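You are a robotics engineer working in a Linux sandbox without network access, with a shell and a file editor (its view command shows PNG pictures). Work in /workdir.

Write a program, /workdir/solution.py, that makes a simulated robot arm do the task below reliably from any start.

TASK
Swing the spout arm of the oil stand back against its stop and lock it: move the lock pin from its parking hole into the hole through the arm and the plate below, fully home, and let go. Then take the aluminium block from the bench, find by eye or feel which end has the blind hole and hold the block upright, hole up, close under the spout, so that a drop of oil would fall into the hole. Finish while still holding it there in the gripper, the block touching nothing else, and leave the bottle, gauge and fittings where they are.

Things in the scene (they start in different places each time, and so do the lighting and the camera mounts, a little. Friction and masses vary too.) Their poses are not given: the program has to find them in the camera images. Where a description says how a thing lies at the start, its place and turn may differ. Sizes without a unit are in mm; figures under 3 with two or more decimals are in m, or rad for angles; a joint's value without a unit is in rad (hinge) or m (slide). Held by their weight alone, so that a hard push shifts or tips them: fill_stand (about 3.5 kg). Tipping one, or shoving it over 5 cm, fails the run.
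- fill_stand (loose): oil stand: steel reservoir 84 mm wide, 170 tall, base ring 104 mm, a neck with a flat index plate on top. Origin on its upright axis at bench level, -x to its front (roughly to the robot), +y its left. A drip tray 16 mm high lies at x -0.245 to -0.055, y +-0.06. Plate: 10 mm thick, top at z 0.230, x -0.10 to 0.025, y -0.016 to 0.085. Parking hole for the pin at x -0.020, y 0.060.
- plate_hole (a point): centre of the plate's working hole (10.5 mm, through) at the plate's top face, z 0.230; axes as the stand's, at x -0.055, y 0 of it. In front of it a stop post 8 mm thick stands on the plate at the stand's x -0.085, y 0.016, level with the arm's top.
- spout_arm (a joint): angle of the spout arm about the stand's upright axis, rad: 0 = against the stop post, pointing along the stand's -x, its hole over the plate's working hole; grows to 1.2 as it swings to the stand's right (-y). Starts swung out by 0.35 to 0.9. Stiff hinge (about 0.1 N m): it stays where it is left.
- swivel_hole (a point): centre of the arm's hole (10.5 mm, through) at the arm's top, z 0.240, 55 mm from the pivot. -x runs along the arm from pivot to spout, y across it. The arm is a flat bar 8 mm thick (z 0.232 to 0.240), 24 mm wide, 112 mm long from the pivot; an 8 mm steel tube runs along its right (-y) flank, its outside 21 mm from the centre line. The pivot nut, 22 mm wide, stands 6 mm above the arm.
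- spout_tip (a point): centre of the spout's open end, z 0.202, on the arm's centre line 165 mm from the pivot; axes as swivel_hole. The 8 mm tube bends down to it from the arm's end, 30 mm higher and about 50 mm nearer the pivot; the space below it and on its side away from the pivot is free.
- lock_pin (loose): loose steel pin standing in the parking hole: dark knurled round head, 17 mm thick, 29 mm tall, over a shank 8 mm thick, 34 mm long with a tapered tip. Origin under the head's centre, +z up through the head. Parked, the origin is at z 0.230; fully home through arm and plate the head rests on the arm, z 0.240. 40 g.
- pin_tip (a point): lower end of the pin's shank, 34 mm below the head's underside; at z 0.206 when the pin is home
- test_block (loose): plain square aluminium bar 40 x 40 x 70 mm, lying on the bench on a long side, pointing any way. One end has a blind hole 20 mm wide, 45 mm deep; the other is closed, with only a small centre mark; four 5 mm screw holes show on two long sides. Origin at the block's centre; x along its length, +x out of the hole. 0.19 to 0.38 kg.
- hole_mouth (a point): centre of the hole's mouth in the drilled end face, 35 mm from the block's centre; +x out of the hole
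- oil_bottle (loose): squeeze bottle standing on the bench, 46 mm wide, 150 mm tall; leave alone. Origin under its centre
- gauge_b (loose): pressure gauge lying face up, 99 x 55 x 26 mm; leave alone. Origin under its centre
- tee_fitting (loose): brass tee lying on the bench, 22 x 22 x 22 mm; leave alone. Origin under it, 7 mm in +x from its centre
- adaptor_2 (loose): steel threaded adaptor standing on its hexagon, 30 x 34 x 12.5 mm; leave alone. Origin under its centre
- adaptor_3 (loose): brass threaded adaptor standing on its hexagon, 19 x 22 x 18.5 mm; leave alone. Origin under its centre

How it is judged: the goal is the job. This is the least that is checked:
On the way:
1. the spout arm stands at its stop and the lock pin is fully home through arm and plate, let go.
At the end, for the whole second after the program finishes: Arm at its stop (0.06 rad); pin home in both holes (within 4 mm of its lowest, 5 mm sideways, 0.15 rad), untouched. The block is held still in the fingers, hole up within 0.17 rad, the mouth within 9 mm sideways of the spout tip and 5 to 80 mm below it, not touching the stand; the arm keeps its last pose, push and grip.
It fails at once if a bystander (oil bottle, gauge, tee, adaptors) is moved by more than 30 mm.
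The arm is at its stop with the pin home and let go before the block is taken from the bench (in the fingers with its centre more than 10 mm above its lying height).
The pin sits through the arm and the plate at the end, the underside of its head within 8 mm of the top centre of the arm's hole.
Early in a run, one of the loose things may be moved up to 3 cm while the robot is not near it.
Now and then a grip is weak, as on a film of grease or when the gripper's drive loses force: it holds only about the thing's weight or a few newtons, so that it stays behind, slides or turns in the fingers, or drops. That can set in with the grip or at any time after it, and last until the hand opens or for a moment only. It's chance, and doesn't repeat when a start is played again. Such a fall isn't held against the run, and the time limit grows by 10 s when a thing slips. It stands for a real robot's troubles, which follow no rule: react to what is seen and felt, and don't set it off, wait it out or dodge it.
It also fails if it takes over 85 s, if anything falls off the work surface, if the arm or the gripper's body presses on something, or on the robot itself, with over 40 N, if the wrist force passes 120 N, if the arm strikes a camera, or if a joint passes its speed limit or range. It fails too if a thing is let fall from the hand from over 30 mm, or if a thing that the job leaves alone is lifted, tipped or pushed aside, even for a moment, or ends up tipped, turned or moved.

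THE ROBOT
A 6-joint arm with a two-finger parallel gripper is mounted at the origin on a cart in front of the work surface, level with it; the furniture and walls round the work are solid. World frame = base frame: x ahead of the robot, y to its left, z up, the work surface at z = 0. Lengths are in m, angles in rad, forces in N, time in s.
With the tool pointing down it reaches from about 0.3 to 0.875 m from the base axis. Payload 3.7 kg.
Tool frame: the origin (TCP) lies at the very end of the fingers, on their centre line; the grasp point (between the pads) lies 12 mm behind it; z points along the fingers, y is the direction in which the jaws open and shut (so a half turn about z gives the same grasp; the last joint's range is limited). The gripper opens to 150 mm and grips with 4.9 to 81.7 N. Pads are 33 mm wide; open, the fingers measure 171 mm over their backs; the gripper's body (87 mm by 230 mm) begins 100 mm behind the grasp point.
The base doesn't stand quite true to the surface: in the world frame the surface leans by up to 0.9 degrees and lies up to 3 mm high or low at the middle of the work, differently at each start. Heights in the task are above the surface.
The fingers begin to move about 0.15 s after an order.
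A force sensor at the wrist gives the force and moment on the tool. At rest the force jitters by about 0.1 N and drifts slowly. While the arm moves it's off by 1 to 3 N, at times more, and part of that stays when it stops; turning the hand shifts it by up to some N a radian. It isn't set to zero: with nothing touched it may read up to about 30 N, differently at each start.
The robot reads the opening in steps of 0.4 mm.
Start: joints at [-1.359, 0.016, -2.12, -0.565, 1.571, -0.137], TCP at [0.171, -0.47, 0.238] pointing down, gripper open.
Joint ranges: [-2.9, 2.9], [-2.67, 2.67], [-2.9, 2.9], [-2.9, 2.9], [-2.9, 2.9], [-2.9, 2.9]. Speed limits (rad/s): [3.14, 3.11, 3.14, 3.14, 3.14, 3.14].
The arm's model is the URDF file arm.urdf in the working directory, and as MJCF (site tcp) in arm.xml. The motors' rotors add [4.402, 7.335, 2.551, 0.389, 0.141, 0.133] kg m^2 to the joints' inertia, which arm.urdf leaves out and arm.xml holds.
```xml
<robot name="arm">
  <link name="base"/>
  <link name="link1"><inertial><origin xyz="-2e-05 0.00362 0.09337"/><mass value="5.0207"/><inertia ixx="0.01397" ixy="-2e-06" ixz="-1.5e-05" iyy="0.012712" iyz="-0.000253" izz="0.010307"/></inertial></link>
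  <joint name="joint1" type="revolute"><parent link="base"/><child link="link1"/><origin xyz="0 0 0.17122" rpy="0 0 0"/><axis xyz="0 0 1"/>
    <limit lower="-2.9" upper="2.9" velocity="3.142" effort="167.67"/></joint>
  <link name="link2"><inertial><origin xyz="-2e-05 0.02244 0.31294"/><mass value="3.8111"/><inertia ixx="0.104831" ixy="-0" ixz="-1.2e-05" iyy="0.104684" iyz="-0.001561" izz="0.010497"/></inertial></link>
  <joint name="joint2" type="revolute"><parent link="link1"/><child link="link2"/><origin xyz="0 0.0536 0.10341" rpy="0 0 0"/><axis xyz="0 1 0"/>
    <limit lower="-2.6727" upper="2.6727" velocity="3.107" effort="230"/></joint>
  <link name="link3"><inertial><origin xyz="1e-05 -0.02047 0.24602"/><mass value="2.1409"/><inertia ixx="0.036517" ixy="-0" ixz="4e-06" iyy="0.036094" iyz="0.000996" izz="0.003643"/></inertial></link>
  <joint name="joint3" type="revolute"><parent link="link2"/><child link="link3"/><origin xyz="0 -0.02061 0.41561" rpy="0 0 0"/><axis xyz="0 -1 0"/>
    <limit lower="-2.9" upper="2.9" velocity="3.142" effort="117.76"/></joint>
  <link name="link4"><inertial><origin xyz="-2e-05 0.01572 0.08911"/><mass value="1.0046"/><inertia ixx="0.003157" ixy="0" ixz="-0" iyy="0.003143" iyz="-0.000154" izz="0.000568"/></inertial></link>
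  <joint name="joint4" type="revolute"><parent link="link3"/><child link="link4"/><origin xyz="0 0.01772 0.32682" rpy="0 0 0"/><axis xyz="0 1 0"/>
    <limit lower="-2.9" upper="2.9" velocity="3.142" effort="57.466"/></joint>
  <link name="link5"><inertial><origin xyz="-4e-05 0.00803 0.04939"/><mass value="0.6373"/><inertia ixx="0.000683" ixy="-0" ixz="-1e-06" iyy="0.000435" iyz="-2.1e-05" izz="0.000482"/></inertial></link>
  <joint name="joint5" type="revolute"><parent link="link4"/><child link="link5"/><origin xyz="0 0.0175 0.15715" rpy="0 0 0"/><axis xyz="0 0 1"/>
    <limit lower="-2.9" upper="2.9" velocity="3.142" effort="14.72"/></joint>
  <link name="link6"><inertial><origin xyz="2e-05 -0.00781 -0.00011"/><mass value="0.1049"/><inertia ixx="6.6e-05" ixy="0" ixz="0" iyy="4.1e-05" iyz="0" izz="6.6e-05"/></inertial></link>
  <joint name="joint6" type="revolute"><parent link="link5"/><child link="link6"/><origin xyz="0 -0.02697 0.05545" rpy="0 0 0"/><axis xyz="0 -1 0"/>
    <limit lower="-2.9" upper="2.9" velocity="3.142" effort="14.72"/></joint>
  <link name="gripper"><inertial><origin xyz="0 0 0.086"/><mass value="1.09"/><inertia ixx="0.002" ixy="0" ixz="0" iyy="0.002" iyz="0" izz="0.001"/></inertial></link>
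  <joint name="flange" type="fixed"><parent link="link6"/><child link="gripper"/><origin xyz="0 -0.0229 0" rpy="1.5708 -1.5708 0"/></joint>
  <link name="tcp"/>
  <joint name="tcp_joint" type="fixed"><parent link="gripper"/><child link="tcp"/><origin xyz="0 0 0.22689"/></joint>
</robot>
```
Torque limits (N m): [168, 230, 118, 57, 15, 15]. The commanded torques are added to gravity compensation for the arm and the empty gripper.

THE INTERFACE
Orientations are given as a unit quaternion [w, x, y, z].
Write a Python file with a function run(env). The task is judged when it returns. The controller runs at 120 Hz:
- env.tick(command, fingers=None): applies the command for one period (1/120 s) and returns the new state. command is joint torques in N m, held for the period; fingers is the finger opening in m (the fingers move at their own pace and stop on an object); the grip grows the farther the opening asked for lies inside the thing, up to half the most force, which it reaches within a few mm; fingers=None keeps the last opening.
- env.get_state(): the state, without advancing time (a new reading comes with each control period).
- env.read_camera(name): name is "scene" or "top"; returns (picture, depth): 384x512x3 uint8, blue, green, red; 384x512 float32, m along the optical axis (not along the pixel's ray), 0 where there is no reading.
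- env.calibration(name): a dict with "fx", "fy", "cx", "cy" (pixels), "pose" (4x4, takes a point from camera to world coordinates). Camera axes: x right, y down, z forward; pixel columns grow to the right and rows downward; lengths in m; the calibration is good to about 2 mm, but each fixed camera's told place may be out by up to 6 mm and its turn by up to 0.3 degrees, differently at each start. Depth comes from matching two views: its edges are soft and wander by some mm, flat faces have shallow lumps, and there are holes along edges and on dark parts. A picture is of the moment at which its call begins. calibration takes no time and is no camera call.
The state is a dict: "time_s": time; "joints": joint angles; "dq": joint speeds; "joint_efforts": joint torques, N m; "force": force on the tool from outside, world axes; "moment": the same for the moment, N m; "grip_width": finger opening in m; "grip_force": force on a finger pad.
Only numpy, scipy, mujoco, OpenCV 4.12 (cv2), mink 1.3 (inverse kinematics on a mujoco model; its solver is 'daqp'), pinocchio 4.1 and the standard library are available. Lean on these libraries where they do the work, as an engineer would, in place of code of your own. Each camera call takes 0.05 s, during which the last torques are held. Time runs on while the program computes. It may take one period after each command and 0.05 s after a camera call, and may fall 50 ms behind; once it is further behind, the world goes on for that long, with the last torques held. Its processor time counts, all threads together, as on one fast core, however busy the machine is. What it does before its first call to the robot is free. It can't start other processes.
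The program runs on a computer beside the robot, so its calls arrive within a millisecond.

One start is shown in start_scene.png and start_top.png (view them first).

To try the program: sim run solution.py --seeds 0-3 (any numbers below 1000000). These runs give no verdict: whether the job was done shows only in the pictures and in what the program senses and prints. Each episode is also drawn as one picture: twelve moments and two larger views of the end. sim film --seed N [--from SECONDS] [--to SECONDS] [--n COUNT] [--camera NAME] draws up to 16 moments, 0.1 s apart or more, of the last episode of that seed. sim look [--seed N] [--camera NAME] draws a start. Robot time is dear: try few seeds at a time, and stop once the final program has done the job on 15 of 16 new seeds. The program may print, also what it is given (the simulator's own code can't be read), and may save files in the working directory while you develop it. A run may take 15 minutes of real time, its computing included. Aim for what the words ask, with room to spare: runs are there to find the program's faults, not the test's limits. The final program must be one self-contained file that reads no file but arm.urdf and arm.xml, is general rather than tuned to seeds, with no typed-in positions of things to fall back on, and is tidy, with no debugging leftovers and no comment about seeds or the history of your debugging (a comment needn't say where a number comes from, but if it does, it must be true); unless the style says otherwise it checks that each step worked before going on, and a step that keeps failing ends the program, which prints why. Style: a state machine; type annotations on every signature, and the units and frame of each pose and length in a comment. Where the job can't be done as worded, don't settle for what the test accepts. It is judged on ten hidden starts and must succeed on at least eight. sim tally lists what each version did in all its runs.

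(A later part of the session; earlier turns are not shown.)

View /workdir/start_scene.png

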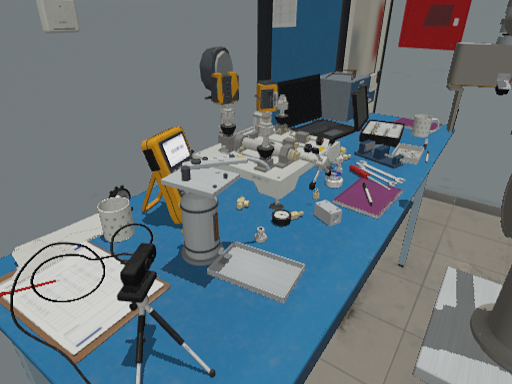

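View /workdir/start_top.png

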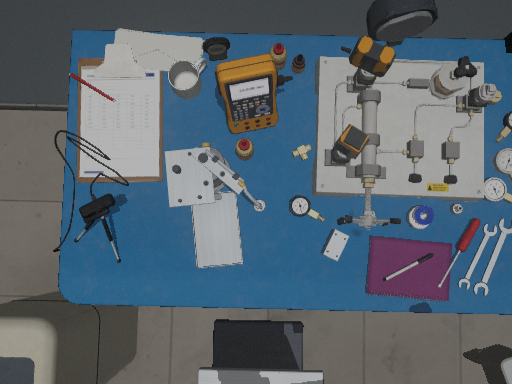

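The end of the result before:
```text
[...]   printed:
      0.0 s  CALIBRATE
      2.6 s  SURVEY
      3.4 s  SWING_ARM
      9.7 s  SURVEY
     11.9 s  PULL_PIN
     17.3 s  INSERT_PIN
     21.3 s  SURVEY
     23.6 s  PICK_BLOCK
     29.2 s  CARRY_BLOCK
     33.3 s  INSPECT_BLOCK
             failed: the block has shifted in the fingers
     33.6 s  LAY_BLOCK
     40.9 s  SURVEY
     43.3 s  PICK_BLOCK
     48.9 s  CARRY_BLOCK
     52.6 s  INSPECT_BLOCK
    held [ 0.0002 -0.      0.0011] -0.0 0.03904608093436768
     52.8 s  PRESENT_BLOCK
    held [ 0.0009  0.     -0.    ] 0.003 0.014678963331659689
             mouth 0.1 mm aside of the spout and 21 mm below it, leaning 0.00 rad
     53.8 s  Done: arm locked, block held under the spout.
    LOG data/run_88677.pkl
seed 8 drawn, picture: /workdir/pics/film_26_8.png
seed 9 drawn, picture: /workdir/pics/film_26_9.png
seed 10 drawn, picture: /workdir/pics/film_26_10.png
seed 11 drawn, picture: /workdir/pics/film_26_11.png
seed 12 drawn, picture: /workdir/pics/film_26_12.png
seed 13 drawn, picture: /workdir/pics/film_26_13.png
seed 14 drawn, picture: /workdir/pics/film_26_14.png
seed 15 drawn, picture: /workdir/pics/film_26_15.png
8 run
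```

```bash
cd /workdir; cat > dev/ih.py <<'E'
import sys; sys.path.insert(0,'dev')
from fin import *
O=[]
for a in sys.argv[1:]:
    s,k=map(int,a.split(':'))
    V=[v for v in pickle.load(open(f'data/r{s}.pkl','rb'))['views'] if v['state'] in('inspect_block','present_block')][2*k:2*k+2]; T=K.tool(V[0]['q']); B=T@V[0]['block']; print(V[0]['q'].round(2),V[0]['block'][:3,0].round(2))
    im=np.full((480,480,3),255,'u1')
    for v,c in zip(V,((0,0,255),(255,0,0))):
        W=mk(v); P=W.points(B)[ndimage.morphological_gradient(np.nan_to_num(W.depth), 3) < 0.014]; P=P[box_distance(P,(.06,.017,.06))<0]
        for p in P: cv2.circle(im,(int(240+p[2]*4000),int(240-p[0]*4000)),1,c,-1)
    cv2.rectangle(im,(160,100),(320,380),(0,160,0))
    O.append(np.vstack([im,crop(mk(V[0]),V[0]['im'],B[:3,3],apply(B,box),30,8),crop(mk(V[1]),V[1]['im'],B[:3,3],apply(B,box),40,6)]))
cv2.imwrite('/tmp/z.png',np.hstack(O))
E
python dev/ih.py 13:0 13:1 14:0 15:0
cat > /tmp/d.py <<'E'
import sys; sys.path.insert(0,'dev')
from rp import *
for s in range(8,16):
    L=pickle.load(open(f'data/r{s}.pkl','rb'))['log']; k=(abs(L[:,19]-L[:,20]-.015)<.002)&(L[:,21]<39.5)&(L[:,21]>0); print(s,L[k][::8][:,[0,21]].round(1).tolist())
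j,b=withblock(11); trial(j,b,11); g,_=j.choose_grasp(b); q=j.planner.hold(j.block,j.under_spout()); print(b[:3,3],j.under_spout()[:3,3],g.ready,q,j.block.pose[:3,0])
for x in np.linspace(0,1,11): print(parts(j,g.ready+x*(q+BESIDE_SPOUT-g.ready),.04,j.block),j.planner.clearance(g.ready+x*(q+BESIDE_SPOUT-g.ready),.04,j.block))
j,b=withblock(12); print(centre_mark(j.scene,b@shift(MOUTH)),centre_mark(j.scene,b@shift(-MOUTH)),into(b,j.scene.pose[:3,3]))
E
python /tmp/d.py
```

View /tmp/z.png

```text
[ 0.63  0.72 -1.56  1.19 -0.3  -2.83] [ 1.    0.   -0.09]
[ 0.71  0.72 -1.55  1.19 -0.3  -2.83] [ 1.    0.   -0.09]
[ 0.26  0.26 -2.04  1.45 -0.98  0.37] [-0.88  0.   -0.48]
[ 0.75  0.56 -2.3  -0.73  0.24 -1.  ] [-0.98 -0.   -0.2 ]
8 []
9 []
10 [[15.4, 30.7], [15.5, 16.6]]
11 []
12 [[16.4, 30.5], [16.5, 13.9], [16.6, 13.3], [16.6, 13.3], [16.7, 13.3]]
13 []
14 []
15 [[17.8, 30.5], [17.9, 3.7]]
11 LAY_BLOCK dip 0.00 along -0.000 open 0.082 clr 0.006 j6 -2.0 [-0.254  0.455 -2.301 -1.188  1.576 -1.083] minx 0.52 maxz 0.07 2578 211 0.84 0.08
[ 0.53  -0.081  0.018] [0.435 0.117 0.177] [-0.279  0.483 -2.264 -1.178  1.571 -1.95 ] None [-0. -1. -0.]
Traceback (most recent call last):
  File "/tmp/d.py", line 6, in <module>
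    for x in np.linspace(0,1,11): print(parts(j,g.ready+x*(q+BESIDE_SPOUT-g.ready),.04,j.block),j.planner.clearance(g.ready+x*(q+BESIDE_SPOUT-g.ready),.04,j.block))
                                                           ~^~~~~~~~~~~~~
TypeError: unsupported operand type(s) for +: 'NoneType' and 'float'
```

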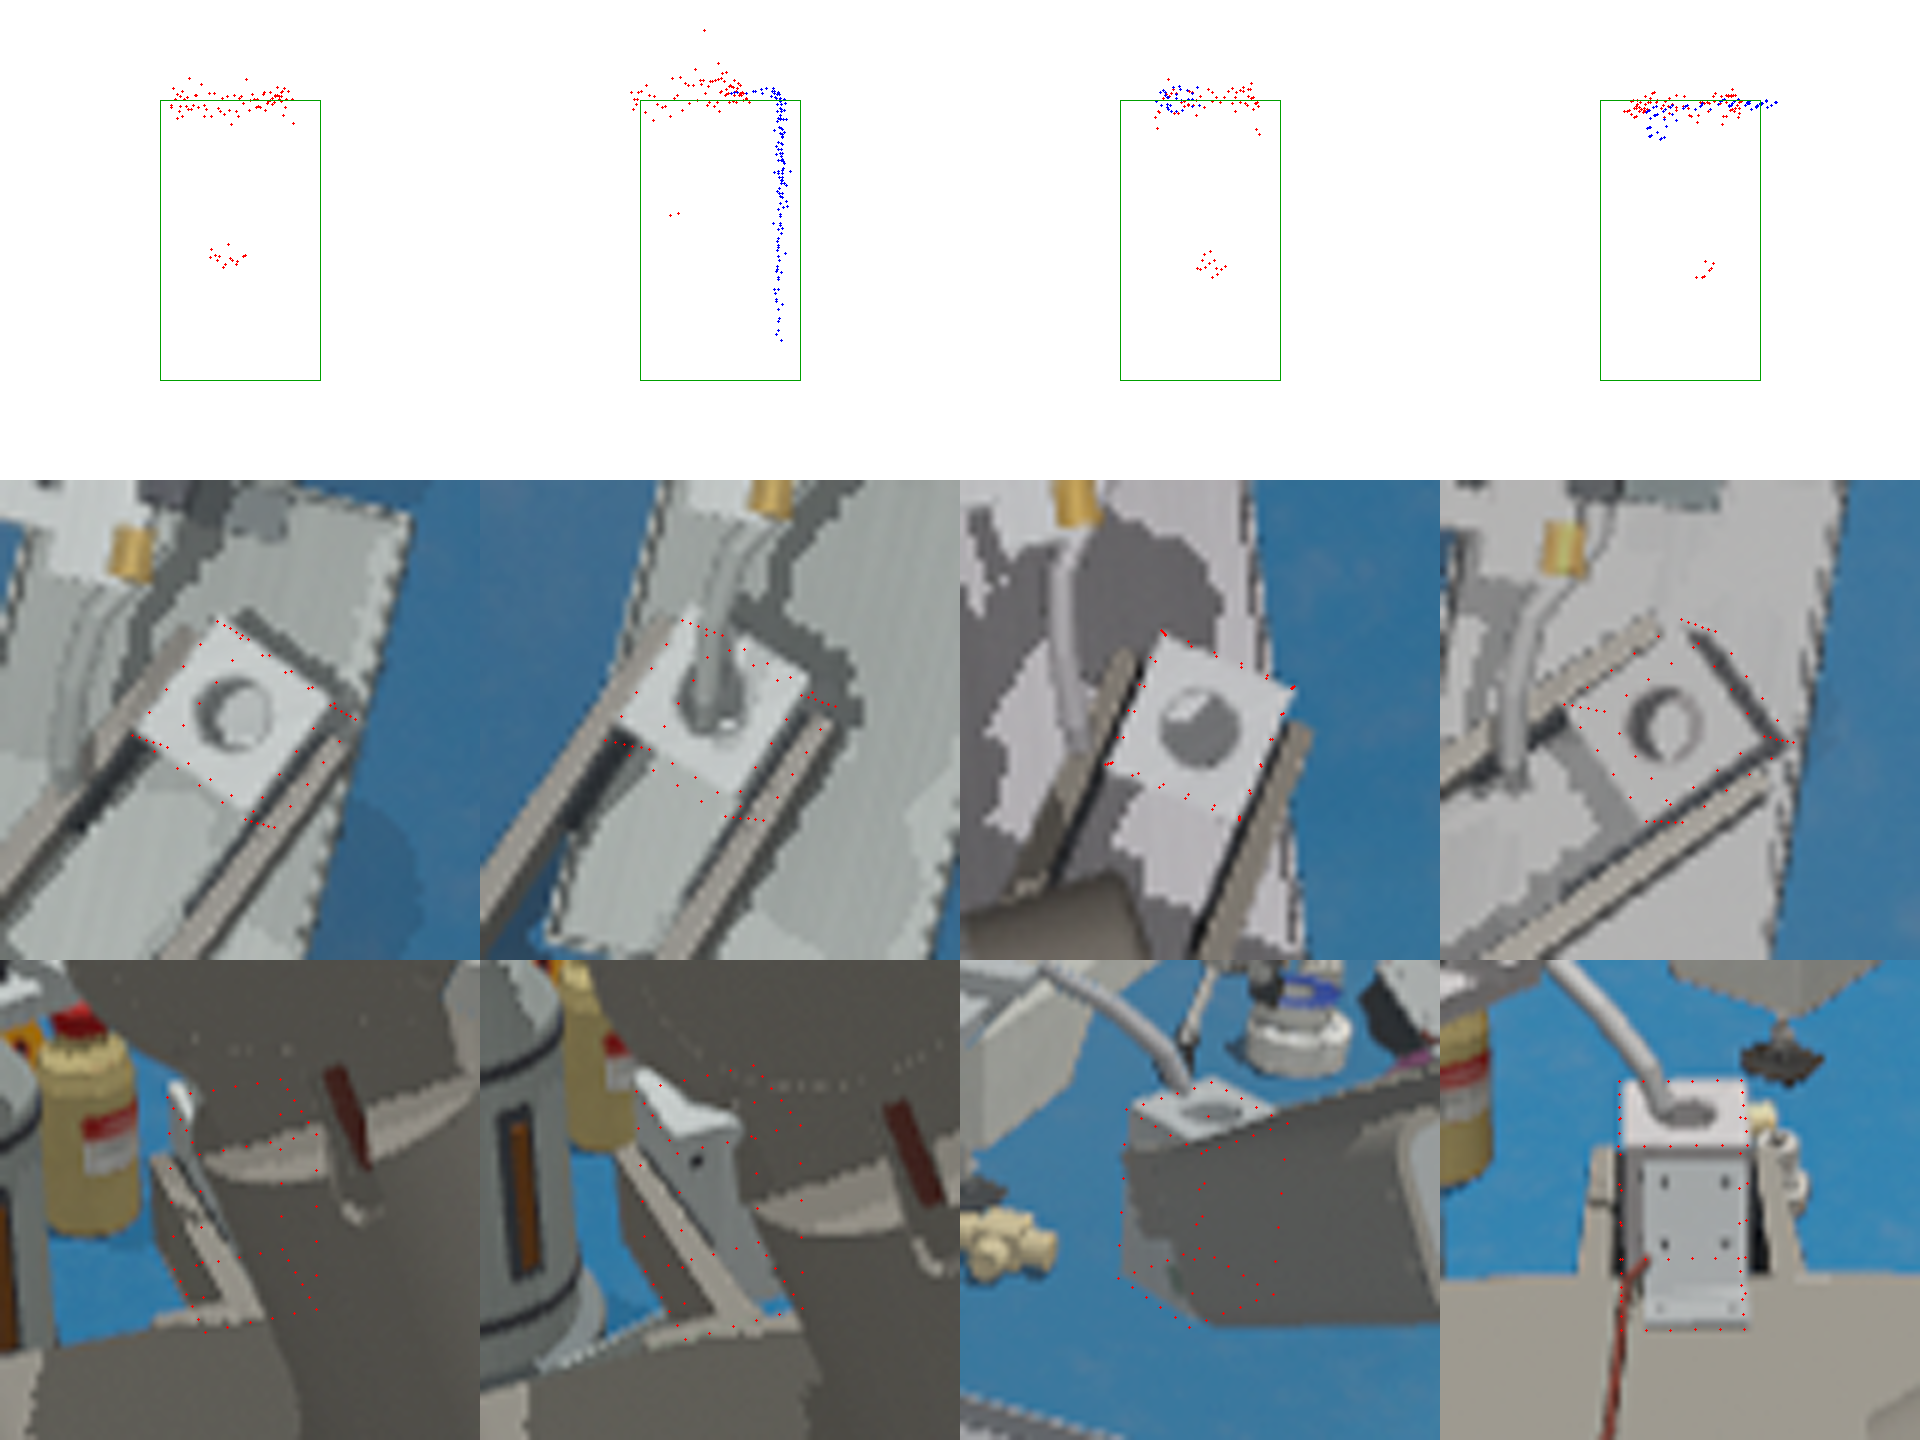

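```bash
cd /workdir; python dev/pl.py 15 15 23; cat > /tmp/d.py <<'E'
import sys; sys.path.insert(0,'dev')
from rp import *
from fin import mk,K
L=pickle.load(open('data/r11.pkl','rb'))['log']; j,b=withblock(11)
i=np.where((L[:,0]>25)&(L[:,21]>30))[0][0]; T=K.tool(L[i,1:7]); B=Box(np.linalg.inv(T)@b,BLOCK_HALF); q0=L[-1,7:13]; q=j.planner.hold(B,j.under_spout())
print(B.pose,q0,K.tool(q0)[:3,3],q,parts(j,q0,.04,B),j.planner.clearance(q0,.04,B)); print(len(j.planner.lay_downs(B,j.under_spout()[:3,3],q0)))
if q is not None:
  for x in np.linspace(0,1,11): print(parts(j,q0+x*(q+BESIDE_SPOUT-q0),.04,B),j.planner.clearance(q0+x*(q+BESIDE_SPOUT-q0),.04,B))
j,b=withblock(12); print(centre_mark(j.scene,b@shift(MOUTH)),centre_mark(j.scene,b@shift(-MOUTH)),into(b,j.scene.pose[:3,3]))
def lat(top,block):
    ring=np.roll(compass(40),1,axis=1); 
    E=np.vstack([np.c_[MOUTH+.01*ring,ring]]+[straight_edge(BLOCK_HALF*(1,-.85,s),BLOCK_HALF*(1,.85,s),Z,14) for s in (-1,1)])
    pairs=np.stack([E[:,:3]-.0012*E[:,3:],E[:,:3]+.0012*E[:,3:]]); off=np.arange(-.02,.02,.0004)
    v=top.sample(top.red,apply(block,pairs+off[:,None,None,None]*Z)); sc=np.sqrt(np.abs(v[:,0]-v[:,1])).mean(-1); k=sc.argmax()
    return round(off[k]*1e3,1),round(sc[k],1),round(sc[abs(off-off[k])>.003].max(),1)
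for s in (1,2,3,4,8,9,10,12,13,14,15,20):
  for v in pickle.load(open(f'data/r{s}.pkl','rb'))['views']:
    if v['name']=='top' and v['state'] in('inspect_block','present_block'): print(s,v['state'][:3],*lat(mk(v),K.tool(v['q'])@v['block']),end=' | ')
  print()
E
python /tmp/d.py
```

View /tmp/p.png

View /workdir/pics/film_26_11.png

```text
[[-0.922  0.     0.388  0.022]
 [ 0.     1.    -0.     0.   ]
 [-0.388  0.    -0.922  0.002]
 [ 0.     0.     0.     1.   ]] [-0.419  0.854 -2.692 -2.329  1.76  -0.487] [ 0.486 -0.085  0.066] None (array([25., 25., 25., 25., 25., 25., 25., 25., 25., 25.]), np.float64(0.192)) 0.025
0
0.1142321228981018 0.0037652254104614258 [0.176 0.804 0.517]
1 ins 2.0 6.3 3.4 | 1 pre -1.2 4.9 3.4 | 
2 ins 1.2 6.6 4.4 | 2 pre 0.4 6.0 4.0 | 
3 ins -0.8 6.0 4.6 | 3 pre 0.4 5.4 4.0 | 
4 ins 3.6 5.8 3.7 | 4 pre 3.6 5.6 3.4 | 
8 ins 0.8 5.5 3.4 | 8 pre 0.0 4.6 3.2 | 
9 ins -0.4 5.8 4.1 | 9 pre -1.2 5.9 3.6 | 
10 ins 2.8 6.3 4.5 | 10 pre 0.0 6.2 3.8 | 
12 ins 17.6 2.4 2.2 | 12 ins -1.2 4.2 3.7 | 12 pre 0.0 4.3 3.9 | 
13 ins -2.0 6.0 3.7 | 13 pre -5.6 5.5 3.7 | 13 ins -1.2 6.0 3.7 | 13 pre -0.4 5.6 3.7 | 
14 ins 1.6 5.3 3.3 | 14 ins -0.4 5.2 3.2 | 14 pre 1.2 5.6 3.9 | 
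15 ins 0.8 6.0 3.9 | 15 ins 1.6 6.1 4.2 | 15 pre 0.4 5.5 3.8 | 
20 ins -1.6 6.4 3.6 | 20 pre -2.0 4.8 3.2 |
```

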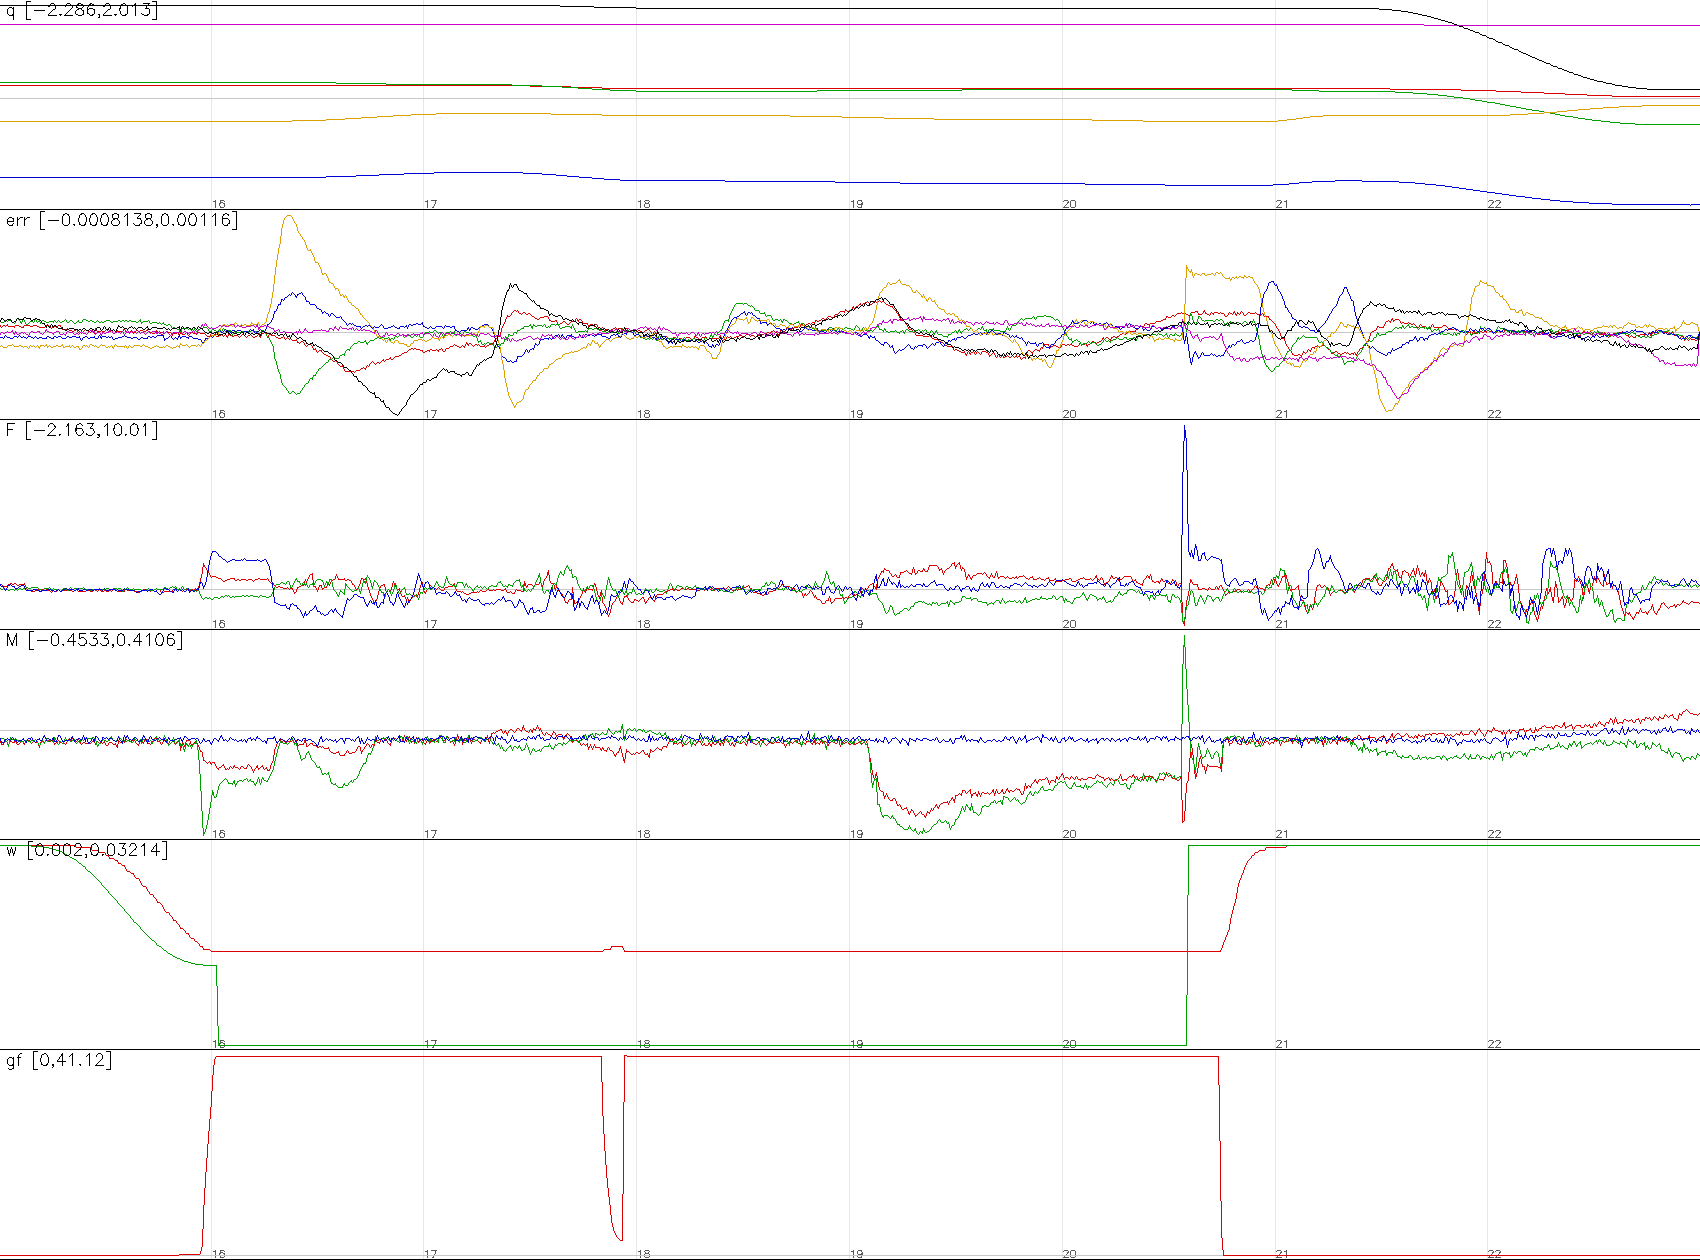

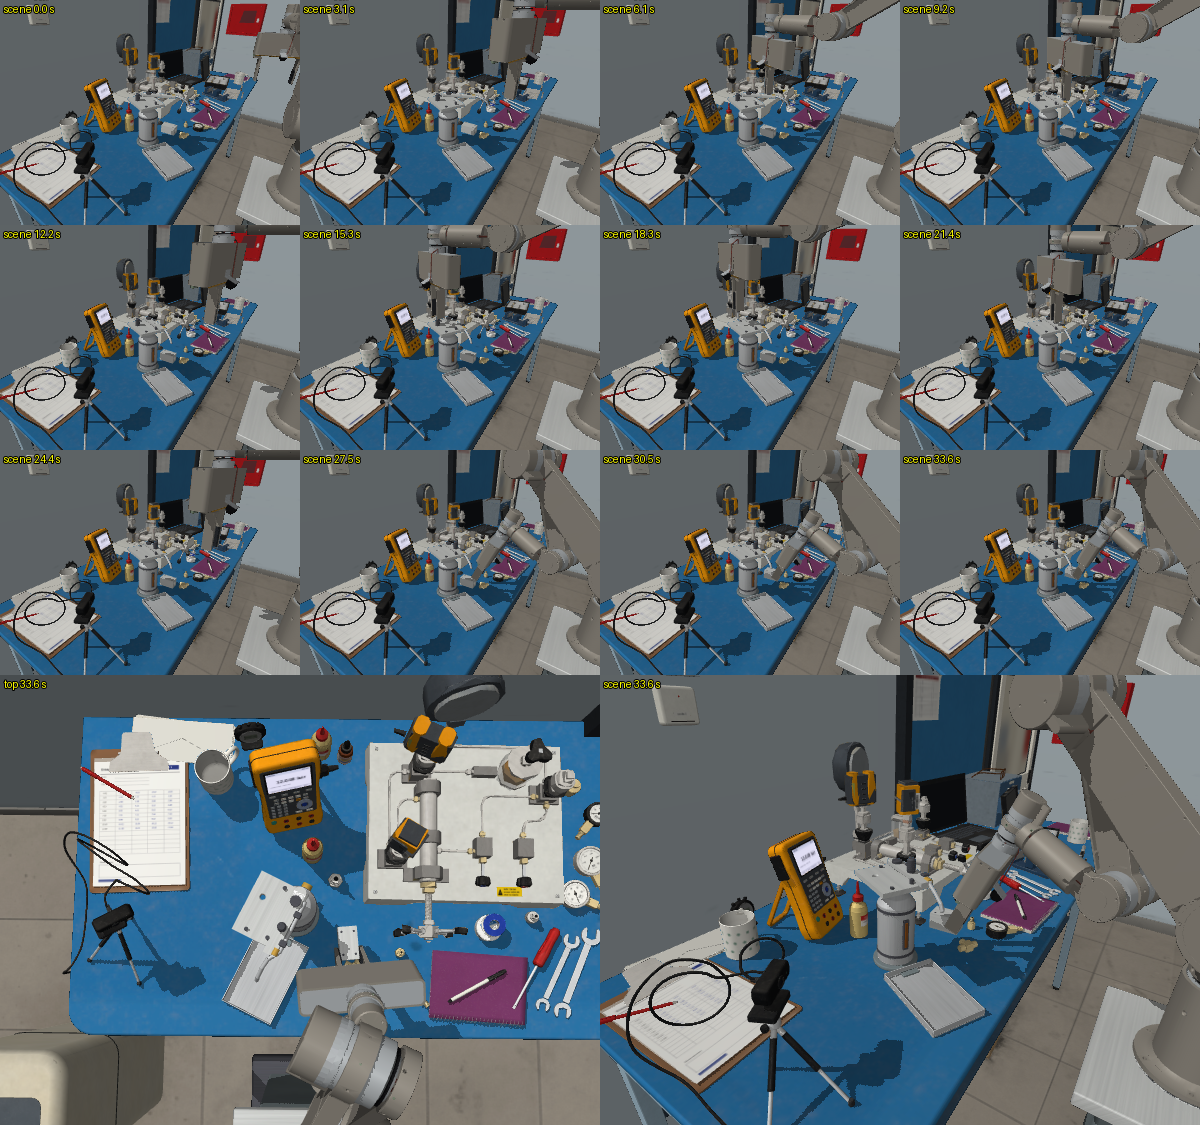

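```bash
cd /workdir; PYTHONPATH=dev python - <<'E'
from ed import *
span(2,'def point_to_hole','def slip_between','''def point_to_hole(scene: View, block: Pose) -> Pose:
    """The block's world pose with +x at the end that looks drilled to the scene camera."""
    to_camera = into(block, scene.pose[:3, 3])
    if to_camera[0] < 0:
        block = block @ turn(np.pi * Z)
    facing = abs(to_camera[0]) / np.linalg.norm(to_camera)  # the mark fades when seen aslant
    closed = centre_mark(scene, block @ shift(MOUTH)) > 0.05 + 0.2 * facing
    return block @ turn(np.pi * Z) if closed else block


''')
sub(2,'''def find_held_block(views: list[View], tool: Pose, expected: Pose, stand: Pose) -> Pose:
    """The pose (tool frame) of the block between the fingers, where it may have slid or turned
    from the `expected` one. `tool` and `stand` are world poses."""''','''def find_held_block(views: list[View], tool: Pose, expected: Pose,
                    stand: Pose) -> tuple[Pose, bool]:
    """The pose (tool frame) of the upright block between the fingers, where it may have slid or
    turned from the `expected` one, and whether enough of a side shows to measure all of that.
    If not, only its height is measured. `tool` and `stand` are world poses."""''')
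span(2,'''            return pose
    # Too little''','def bore_depth','''            return pose, True
    pose, share = refit(expected, [0])
    if share < 0.65:
        raise StepFailed("the block has turned in the fingers")
    return pose, False


def mouth_offset(top: View, block: Pose) -> float:
    """How far (m) along the z axis of the upright block's world pose its mouth really is, by
    the bore's rim and the face's edges in the top picture."""
    outward = np.roll(compass(40), 1, axis=1)
    edges = np.vstack([np.c_[MOUTH + BORE_RADIUS * outward, outward]] + [
        straight_edge(BLOCK_HALF * (1, -0.85, side), BLOCK_HALF * (1, 0.85, side), Z, 14)
        for side in (-1, 1)])
    offsets = np.arange(-0.02, 0.02, 0.0004)
    values = top.sample(top.red, apply(block, astride(edges, 0.0012)
                                       + offsets[:, None, None, None] * Z))
    return float(offsets[np.sqrt(np.abs(values[:, 0] - values[:, 1])).mean(-1).argmax()])


''')
sub(1,"BOTTLE_HEIGHT","BORE_RADIUS = 0.010\nBOTTLE_HEIGHT")
sub(2,"local[:, 2]) > 0.013], guess","local[:, 2]) > 1.3 * BORE_RADIUS], guess")
sub(2,'def match_edges','''def astride(edges: Array, gap: float) -> Array:
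    """The points (m) that lie `gap` (m) to the lighter and to the darker side of edge samples."""
    return np.stack([edges[:, :3] - gap * edges[:, 3:], edges[:, :3] + gap * edges[:, 3:]])


def match_edges''')
sub(2,'''    side = max(0.001, reach / steps) * edges[:, 3:]
    pairs = np.stack([edges[:, :3] - side, edges[:, :3] + side])
''','''    pairs = astride(edges, max(0.001, reach / steps))
''')
sub(2,'''    rim = dark_disc(WORK_HOLE, 0.00525, 24)
    pairs = np.stack([rim[:, :3] - 0.0015 * rim[:, 3:], rim[:, :3] + 0.0015 * rim[:, 3:]])
''','''    pairs = astride(dark_disc(WORK_HOLE, 0.00525, 24), 0.0015)
''')
span(4,'    def measure_block','    def present_block','''    def measure_block(self, identify: bool) -> bool:
        """See how the upright block sits in the fingers. If asked to `identify` its upper end,
        returns False when that is the closed one."""
        top, scene, tool = self.view("top"), self.view("scene", 2), self.robot.tool()
        pose, complete = find_held_block([top, scene], tool, self.block.pose, self.stand)
        if identify and pose[:3, 0] @ tool[2, :3] > 0.97 and bore_depth(top, tool @ pose) < 0.015:
            self.block = Box(pose @ turn(np.pi * Y), BLOCK_HALF)
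            return False
        pose = pose @ shift(mouth_offset(top, tool @ pose) * Z)
        print("held", complete, (np.linalg.inv(self.block.pose) @ pose)[:3, 3].round(4), (np.linalg.inv(self.block.pose) @ pose)[2, 0].round(3), bore_depth(top, tool @ pose))
        if not complete and slip_between(self.block.pose, pose) > self.SLIP:
            raise StepFailed("the block has shifted in the fingers")
        self.block = Box(pose, BLOCK_HALF)
        return True

    def inspect_block(self) -> State:
        """Look into the block's upper end; have it carried anew if it is the wrong way up or
        has moved in the fingers."""
        before = self.block.pose
        if not self.measure_block(identify=True):
            print("         the closed end is up")
            return State.CARRY_BLOCK
        if box_distance(into(self.block.pose, GRASP_POINT), BLOCK_HALF) > 0.004:
            raise StepFailed("the block has slid nearly out of the fingers")
        moved = slip_between(before, self.block.pose) > self.SLIP
        return State.CARRY_BLOCK if moved else State.PRESENT_BLOCK

''')
sub(4,"        slip = self.measure_block()\n        block =","        self.measure_block(identify=False)\n        block =")
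sub(4,"if slip > 0.005 or","if slip_between(pose, self.block.pose) > self.SLIP or")
sub(4,"    PIN_OPENING =","    SLIP = 0.006  # m: the least movement of the block in the fingers that counts as a slip\n    PIN_OPENING =")
sub(4,'''        if box_distance(into(self.block.pose, GRASP_POINT), BLOCK_HALF) > 0.004:
            raise StepFailed("the block has slid nearly out of the fingers")
        moved = slip_between(before, self.block.pose) > self.SLIP
        return State.CARRY_BLOCK if moved else State.PRESENT_BLOCK
''','''        if slip_between(before, self.block.pose) < self.SLIP:
            return State.PRESENT_BLOCK
        if box_distance(into(self.block.pose, GRASP_POINT), BLOCK_HALF) > 0:
            raise StepFailed("the block has slid nearly out of the fingers")
        print("         the block has moved in the fingers")
        return State.CARRY_BLOCK
''')
sub(1,"PAD_HALF_WIDTH, FINGER","GRASP_POINT = -0.012 * Z\nPAD_HALF_WIDTH, FINGER")
span(2,'    """How deep (m) the top','def stand_points','''    """How deep (m) the top camera sees into the block's +x end (world pose)."""
    middle = apply(block, MOUTH + lattice(0, (-0.002, 0.002), np.linspace(-0.008, 0.008, 9)))
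    depths = top.sample(np.nan_to_num(top.depth), middle) - into(top.pose, middle)[:, 2]
    return float(np.percentile(depths, 85))


''')
span(3,'    def route(','    def approach','''    def route(self, start: Array, goal: Array, opening: float,
              load: Box | None = None) -> list[CubicSpline]:
        """The legs of a clear path between two sets of joint angles (rad) for the hand, open by
        `opening` (m), and its load (tool frame)."""
        at_ends = [self.clearance(joints, opening, load) - 0.002 for joints in (start, goal)]
        if at_ends[1] < 0:
            raise StepFailed("there is no room for the hand")
        checks = list(self.random.permutation(np.linspace(0, 1, 50)[1:]))

        def clear(path: CubicSpline) -> bool:
            """Whether the path keeps ROOM, or less where it is near a tight end."""
            for index, share in enumerate(checks):
                joints = path(share)
                from_ends = np.linalg.norm([joints - start, joints - goal], axis=1)
                least = np.clip((at_ends + 0.03 * from_ends).min(), -0.01, self.ROOM)
                if self.clearance(joints, opening, load) < least:
                    checks.insert(0, checks.pop(index))  # the next path may well fail here too
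                    return False
            return True

        for path in self.detours(start, goal, 0.14 if load else 0.35):
            if clear(path):
                return [path]
        return self.search(start, goal, clear)

    def detours(self, start: Array, goal: Array, highest: float) -> Iterator[CubicSpline]:
        """Smooth paths between joint angles (rad): the straight one, then ever wider ones, up to
        `highest` (m) above it. So a load stays as low over the bench as the clutter allows."""
        ends = np.array([self.kinematics.tool(joints)[:3, 3] for joints in (start, goal)])
        for boldness in np.linspace(0, 1, 500):
            inward, hurry, lead, roll_lead, pitch = min(1.0, 8 * boldness) * self.random.uniform(
                (0, -0.2, -0.4, -0.3, -0.2), (0.25, 1.2, 0.3, 0.6, 0.8))
            vias = []
            for share in (0.25, 0.5, 0.75):
                position = (ends[0] + min(1, share * (1 + hurry)) * (ends[1] - ends[0])
                            + boldness * highest * self.random.uniform((0, -0.4, 0.1), (0, 0.4, 1)))
                radius = np.hypot(position[0], position[1])
                drawn_in = radius - inward * self.random.uniform(0.4, 1)
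                position[:2] *= max(min(radius, self.NEAREST), drawn_in) / radius
                shares = np.clip(share + np.r_[np.full(5, lead), roll_lead], 0, 1)
                blend = start + shares * (goal - start)
                blend[3] += pitch * abs(np.cos(blend[4]))  # free when the hand points sideways
                vias.append(self.kinematics.move_to(position, blend))
            self.robot.keep_control()
            yield joint_path(start, *vias, goal)

    def search(self, start: Array, goal: Array,
               clear: Callable[[CubicSpline], bool]) -> list[CubicSpline]:
        """Straight, clear legs between joint angles (rad), by growing a tree from each end."""
        trees = [[[start]], [[goal]]]  # each branch is the list of postures from its root
        for _ in range(2500):
            self.robot.keep_control()
            blend = start + self.random.uniform(-0.1, 1.1) * (goal - start)
            blend[3:] += self.random.normal(0, (0.5, 0.4, 0.7))
            position = self.random.uniform((self.NEAREST, -0.3, 0.08), (0.5, 0.3, 0.4))  # m, world
            joints = self.kinematics.move_to(position, blend)
            if self.clearance(joints, 0.0) < self.ROOM:
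                continue
            for tree in trees:
                nearest = tree[int(np.argmin([np.linalg.norm(way[-1] - joints) for way in tree]))]
                for length in range(1, len(nearest) + 1):
                    if clear(joint_path(nearest[length - 1], joints)):
                        tree.append(nearest[:length] + [joints])
                        break
            if all(tree[-1][-1] is joints for tree in trees):
                return [joint_path(*leg) for leg in pairwise(trees[0][-1] + trees[1][-1][-2::-1])]
        raise StepFailed("there is no clear path")

''')
sub(1,"import product","import pairwise, product")
sub(3,"    FOLD =","    NEAREST = 0.37  # m from the base's axis: detours keep the tool over the bench\n    FOLD =")
sub(3,"balanced_tree=False)  # m, world\n","balanced_tree=False)  # m, world\n        self.random = np.random.default_rng(0)\n")
span(3,'    def hold(',None,'''    def hold(self, block: Box, place: Pose, start: Array) -> Array | None:
        """Clear joint angles (rad), not far from `start`, with the held block (tool frame)
        upright and its mouth at a world pose."""
        if not -0.8 < block.pose[2, 0] < 0.25 or abs(block.pose[1, 0]) > 0.5:
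            return None  # the hand would meet the spout or the bench, or cover the hole
        best, least = None, np.inf
        for joints in self.uprights(apply(block.pose, MOUTH), block.pose[:3, 0], place):
            room = min(self.clearance(joints + share * BESIDE_SPOUT, grip_width(block), block)
                       for share in (0, 0.5, 1))
            cramped = np.maximum(0, np.abs(joints) + 0.3 - self.FOLD).sum()
            cost = np.linalg.norm(joints - start) + 5 * cramped - 100 * room
            if room > 0.012 and cost < least:
                best, least = joints, cost
        return best

    def free_spots(self) -> Iterator[Array]:
        """Well-spaced points (m, world) on the bench within easy reach, the roomiest first."""
        spots = lattice(np.arange(0.40, 0.6, 0.015), np.arange(-0.25, 0.25, 0.015), 0)
        spots = apply(self.bench, spots)
        room = cKDTree(self.obstacles.data[:, :2], balanced_tree=False).query(spots[:, :2])[0]
        while room.max() > 0.035:
            spot = spots[room.argmax()]
            room[np.linalg.norm(spots - spot, axis=1) < 0.03] = 0
            yield spot

    def lay_downs(self, block: Box, stand: Pose, start: Array) -> list[Grasp]:
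        """Ways to lay the held block (tool frame) on its side on free bench, off the tray of the
        stand (world); those nearest to the joint angles `start` (rad) come first."""
        rolls = [turn(k * np.pi / 2 * X) @ np.linalg.inv(block.pose) for k in range(4)]
        from_above = rolls[int(np.argmin([roll[2, 2] for roll in rolls]))]  # tool, block frame
        spots = [spot for spot in self.free_spots() if abs(into(stand, spot)[1]) > 0.08]
        opening = grip_width(block) + 0.022
        ways = []
        for flipped, spot, heading in product((False, True), spots, LAY_HEADINGS):
            centre = spot + (BLOCK_HALF[2] + 0.004) * Z
            tool = shift(centre) @ turn(heading * Z) @ from_above
            regrasp = pointing_down(spot + 0.006 * Z, heading)
            if (self.hand_clearance(regrasp, 0.06) > 0.008
                    and self.hand_clearance(tool, opening, block) > 0.008
                    and (grasp := self.approach(tool, opening, block, flipped))):
                ways.append(grasp)
            if len(ways) == 8:
                break
        return [ways[k] for k in np.argsort([np.linalg.norm(way.ready - start) for way in ways])]


''')
sub(3,"BESIDE_SPOUT = ","LAY_HEADINGS = (-1.3, 1.8, -0.7, 2.4, -1.9, 1.2)  # rad, world: an end faces the scene camera\nBESIDE_SPOUT = ")
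sub(4,"        self.robot.travel((planner or self.planner).route(self.robot.joints, joints, widest))\n","        for leg in (planner or self.planner).route(self.robot.joints, joints, widest):\n            self.robot.travel(leg)\n")
sub(4,"        path = self.planner.route(self.robot.joints, joints, grip_width(load), load)\n        self.robot.travel(path,","        for leg in self.planner.route(self.robot.joints, joints, grip_width(load), load):\n            self.robot.travel(leg,")
sub(4,"hold(self.block, place)","hold(self.block, place, grasp.ready)")
sub(4,"hold(self.block, self.under_spout())","hold(self.block, self.under_spout(), self.robot.joints)")
sub(4,"self.block, place[:3, 3], grasp.ready","self.block, self.stand, grasp.ready")
span(4,"        ways = self.planner.lay_downs","        grasp = ways[","        ways = self.planner.lay_downs(self.block, self.stand, robot.joints) + [self.picked]\n")
sub(4,"        self.top: View\n","        self.picked: Grasp  # where the block was last taken from\n        self.top: View\n")
span(4,"        grasp, following = self.choose","        return following","""        self.picked, following = self.choose_grasp(block)
        self.go(self.picked.ready, self.picked.opening, round_block)
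        self.lift(self.picked, grip_width(self.block))
""")
for f in ('dev/mc.py','dev/t2.py'):
    s=open(f).read().replace("j.under_spout()[:3,3],","j.stand,").replace("j.under_spout())","j.under_spout(),g.ready)").replace("for x in p(np","for leg in p for x in leg(np").replace("[0,1,2,3,4,5,6,7,14]","[0,1,3,5,6,7,8,9,10,11,12,13,14,15,20]").replace("else withblock(s)","else withblock(s,2)").replace("else ''),P","else '')+'+'*(len(p)>1),P").replace("    print(s,'mark'","    0 and print(s,'mark'"); open(f,'w').write(s)
E
cat parts/[1-4]*.py > solution.py; export OMP_NUM_THREADS=1; python dev/mc.py bench 25; python dev/mc.py tray 8; python dev/mc.py stand 8
```

```text
Counter({'CARRY_BLOCK': 252, 'LAY_BLOCK': 77, 'LAY_BLOCK+': 24, 'CARRY_BLOCK+': 19, 'LAY_BLOCKF': 3})
maxz [0.064 0.073 0.165 0.19  0.313 0.397]
minx [0.266 0.348 0.364 0.394 0.404 0.488]
cpu [0.079 0.112 0.297 0.625 1.026 3.252]
Counter({'CARRY_BLOCK': 65, 'LAY_BLOCK': 38, 'CARRY_BLOCK+': 13, 'LAY_BLOCK+': 4})
maxz [0.068 0.075 0.159 0.18  0.327 0.398]
minx [0.226 0.348 0.374 0.4   0.43  0.541]
cpu [0.083 0.117 0.362 0.598 0.915 2.854]
   7 back there is no clear path [0.452 0.015 0.038] [-0.012 -0.013  1.   ]
Counter({'LAY_BLOCK': 58, 'CARRY_BLOCK': 33, 'LAY_BLOCK+': 23, 'LAY_BLOCKF': 2, 'CARRY_BLOCK+': 2, 'FAIL back': 1, 'CARRY_BLOCKF': 1})
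maxz [0.    0.083 0.138 0.191 0.339 0.392]
minx [0.271 0.326 0.373 0.4   0.453 1.   ]
cpu [ 0.085  0.182  0.855  1.299  1.738 24.452]
```

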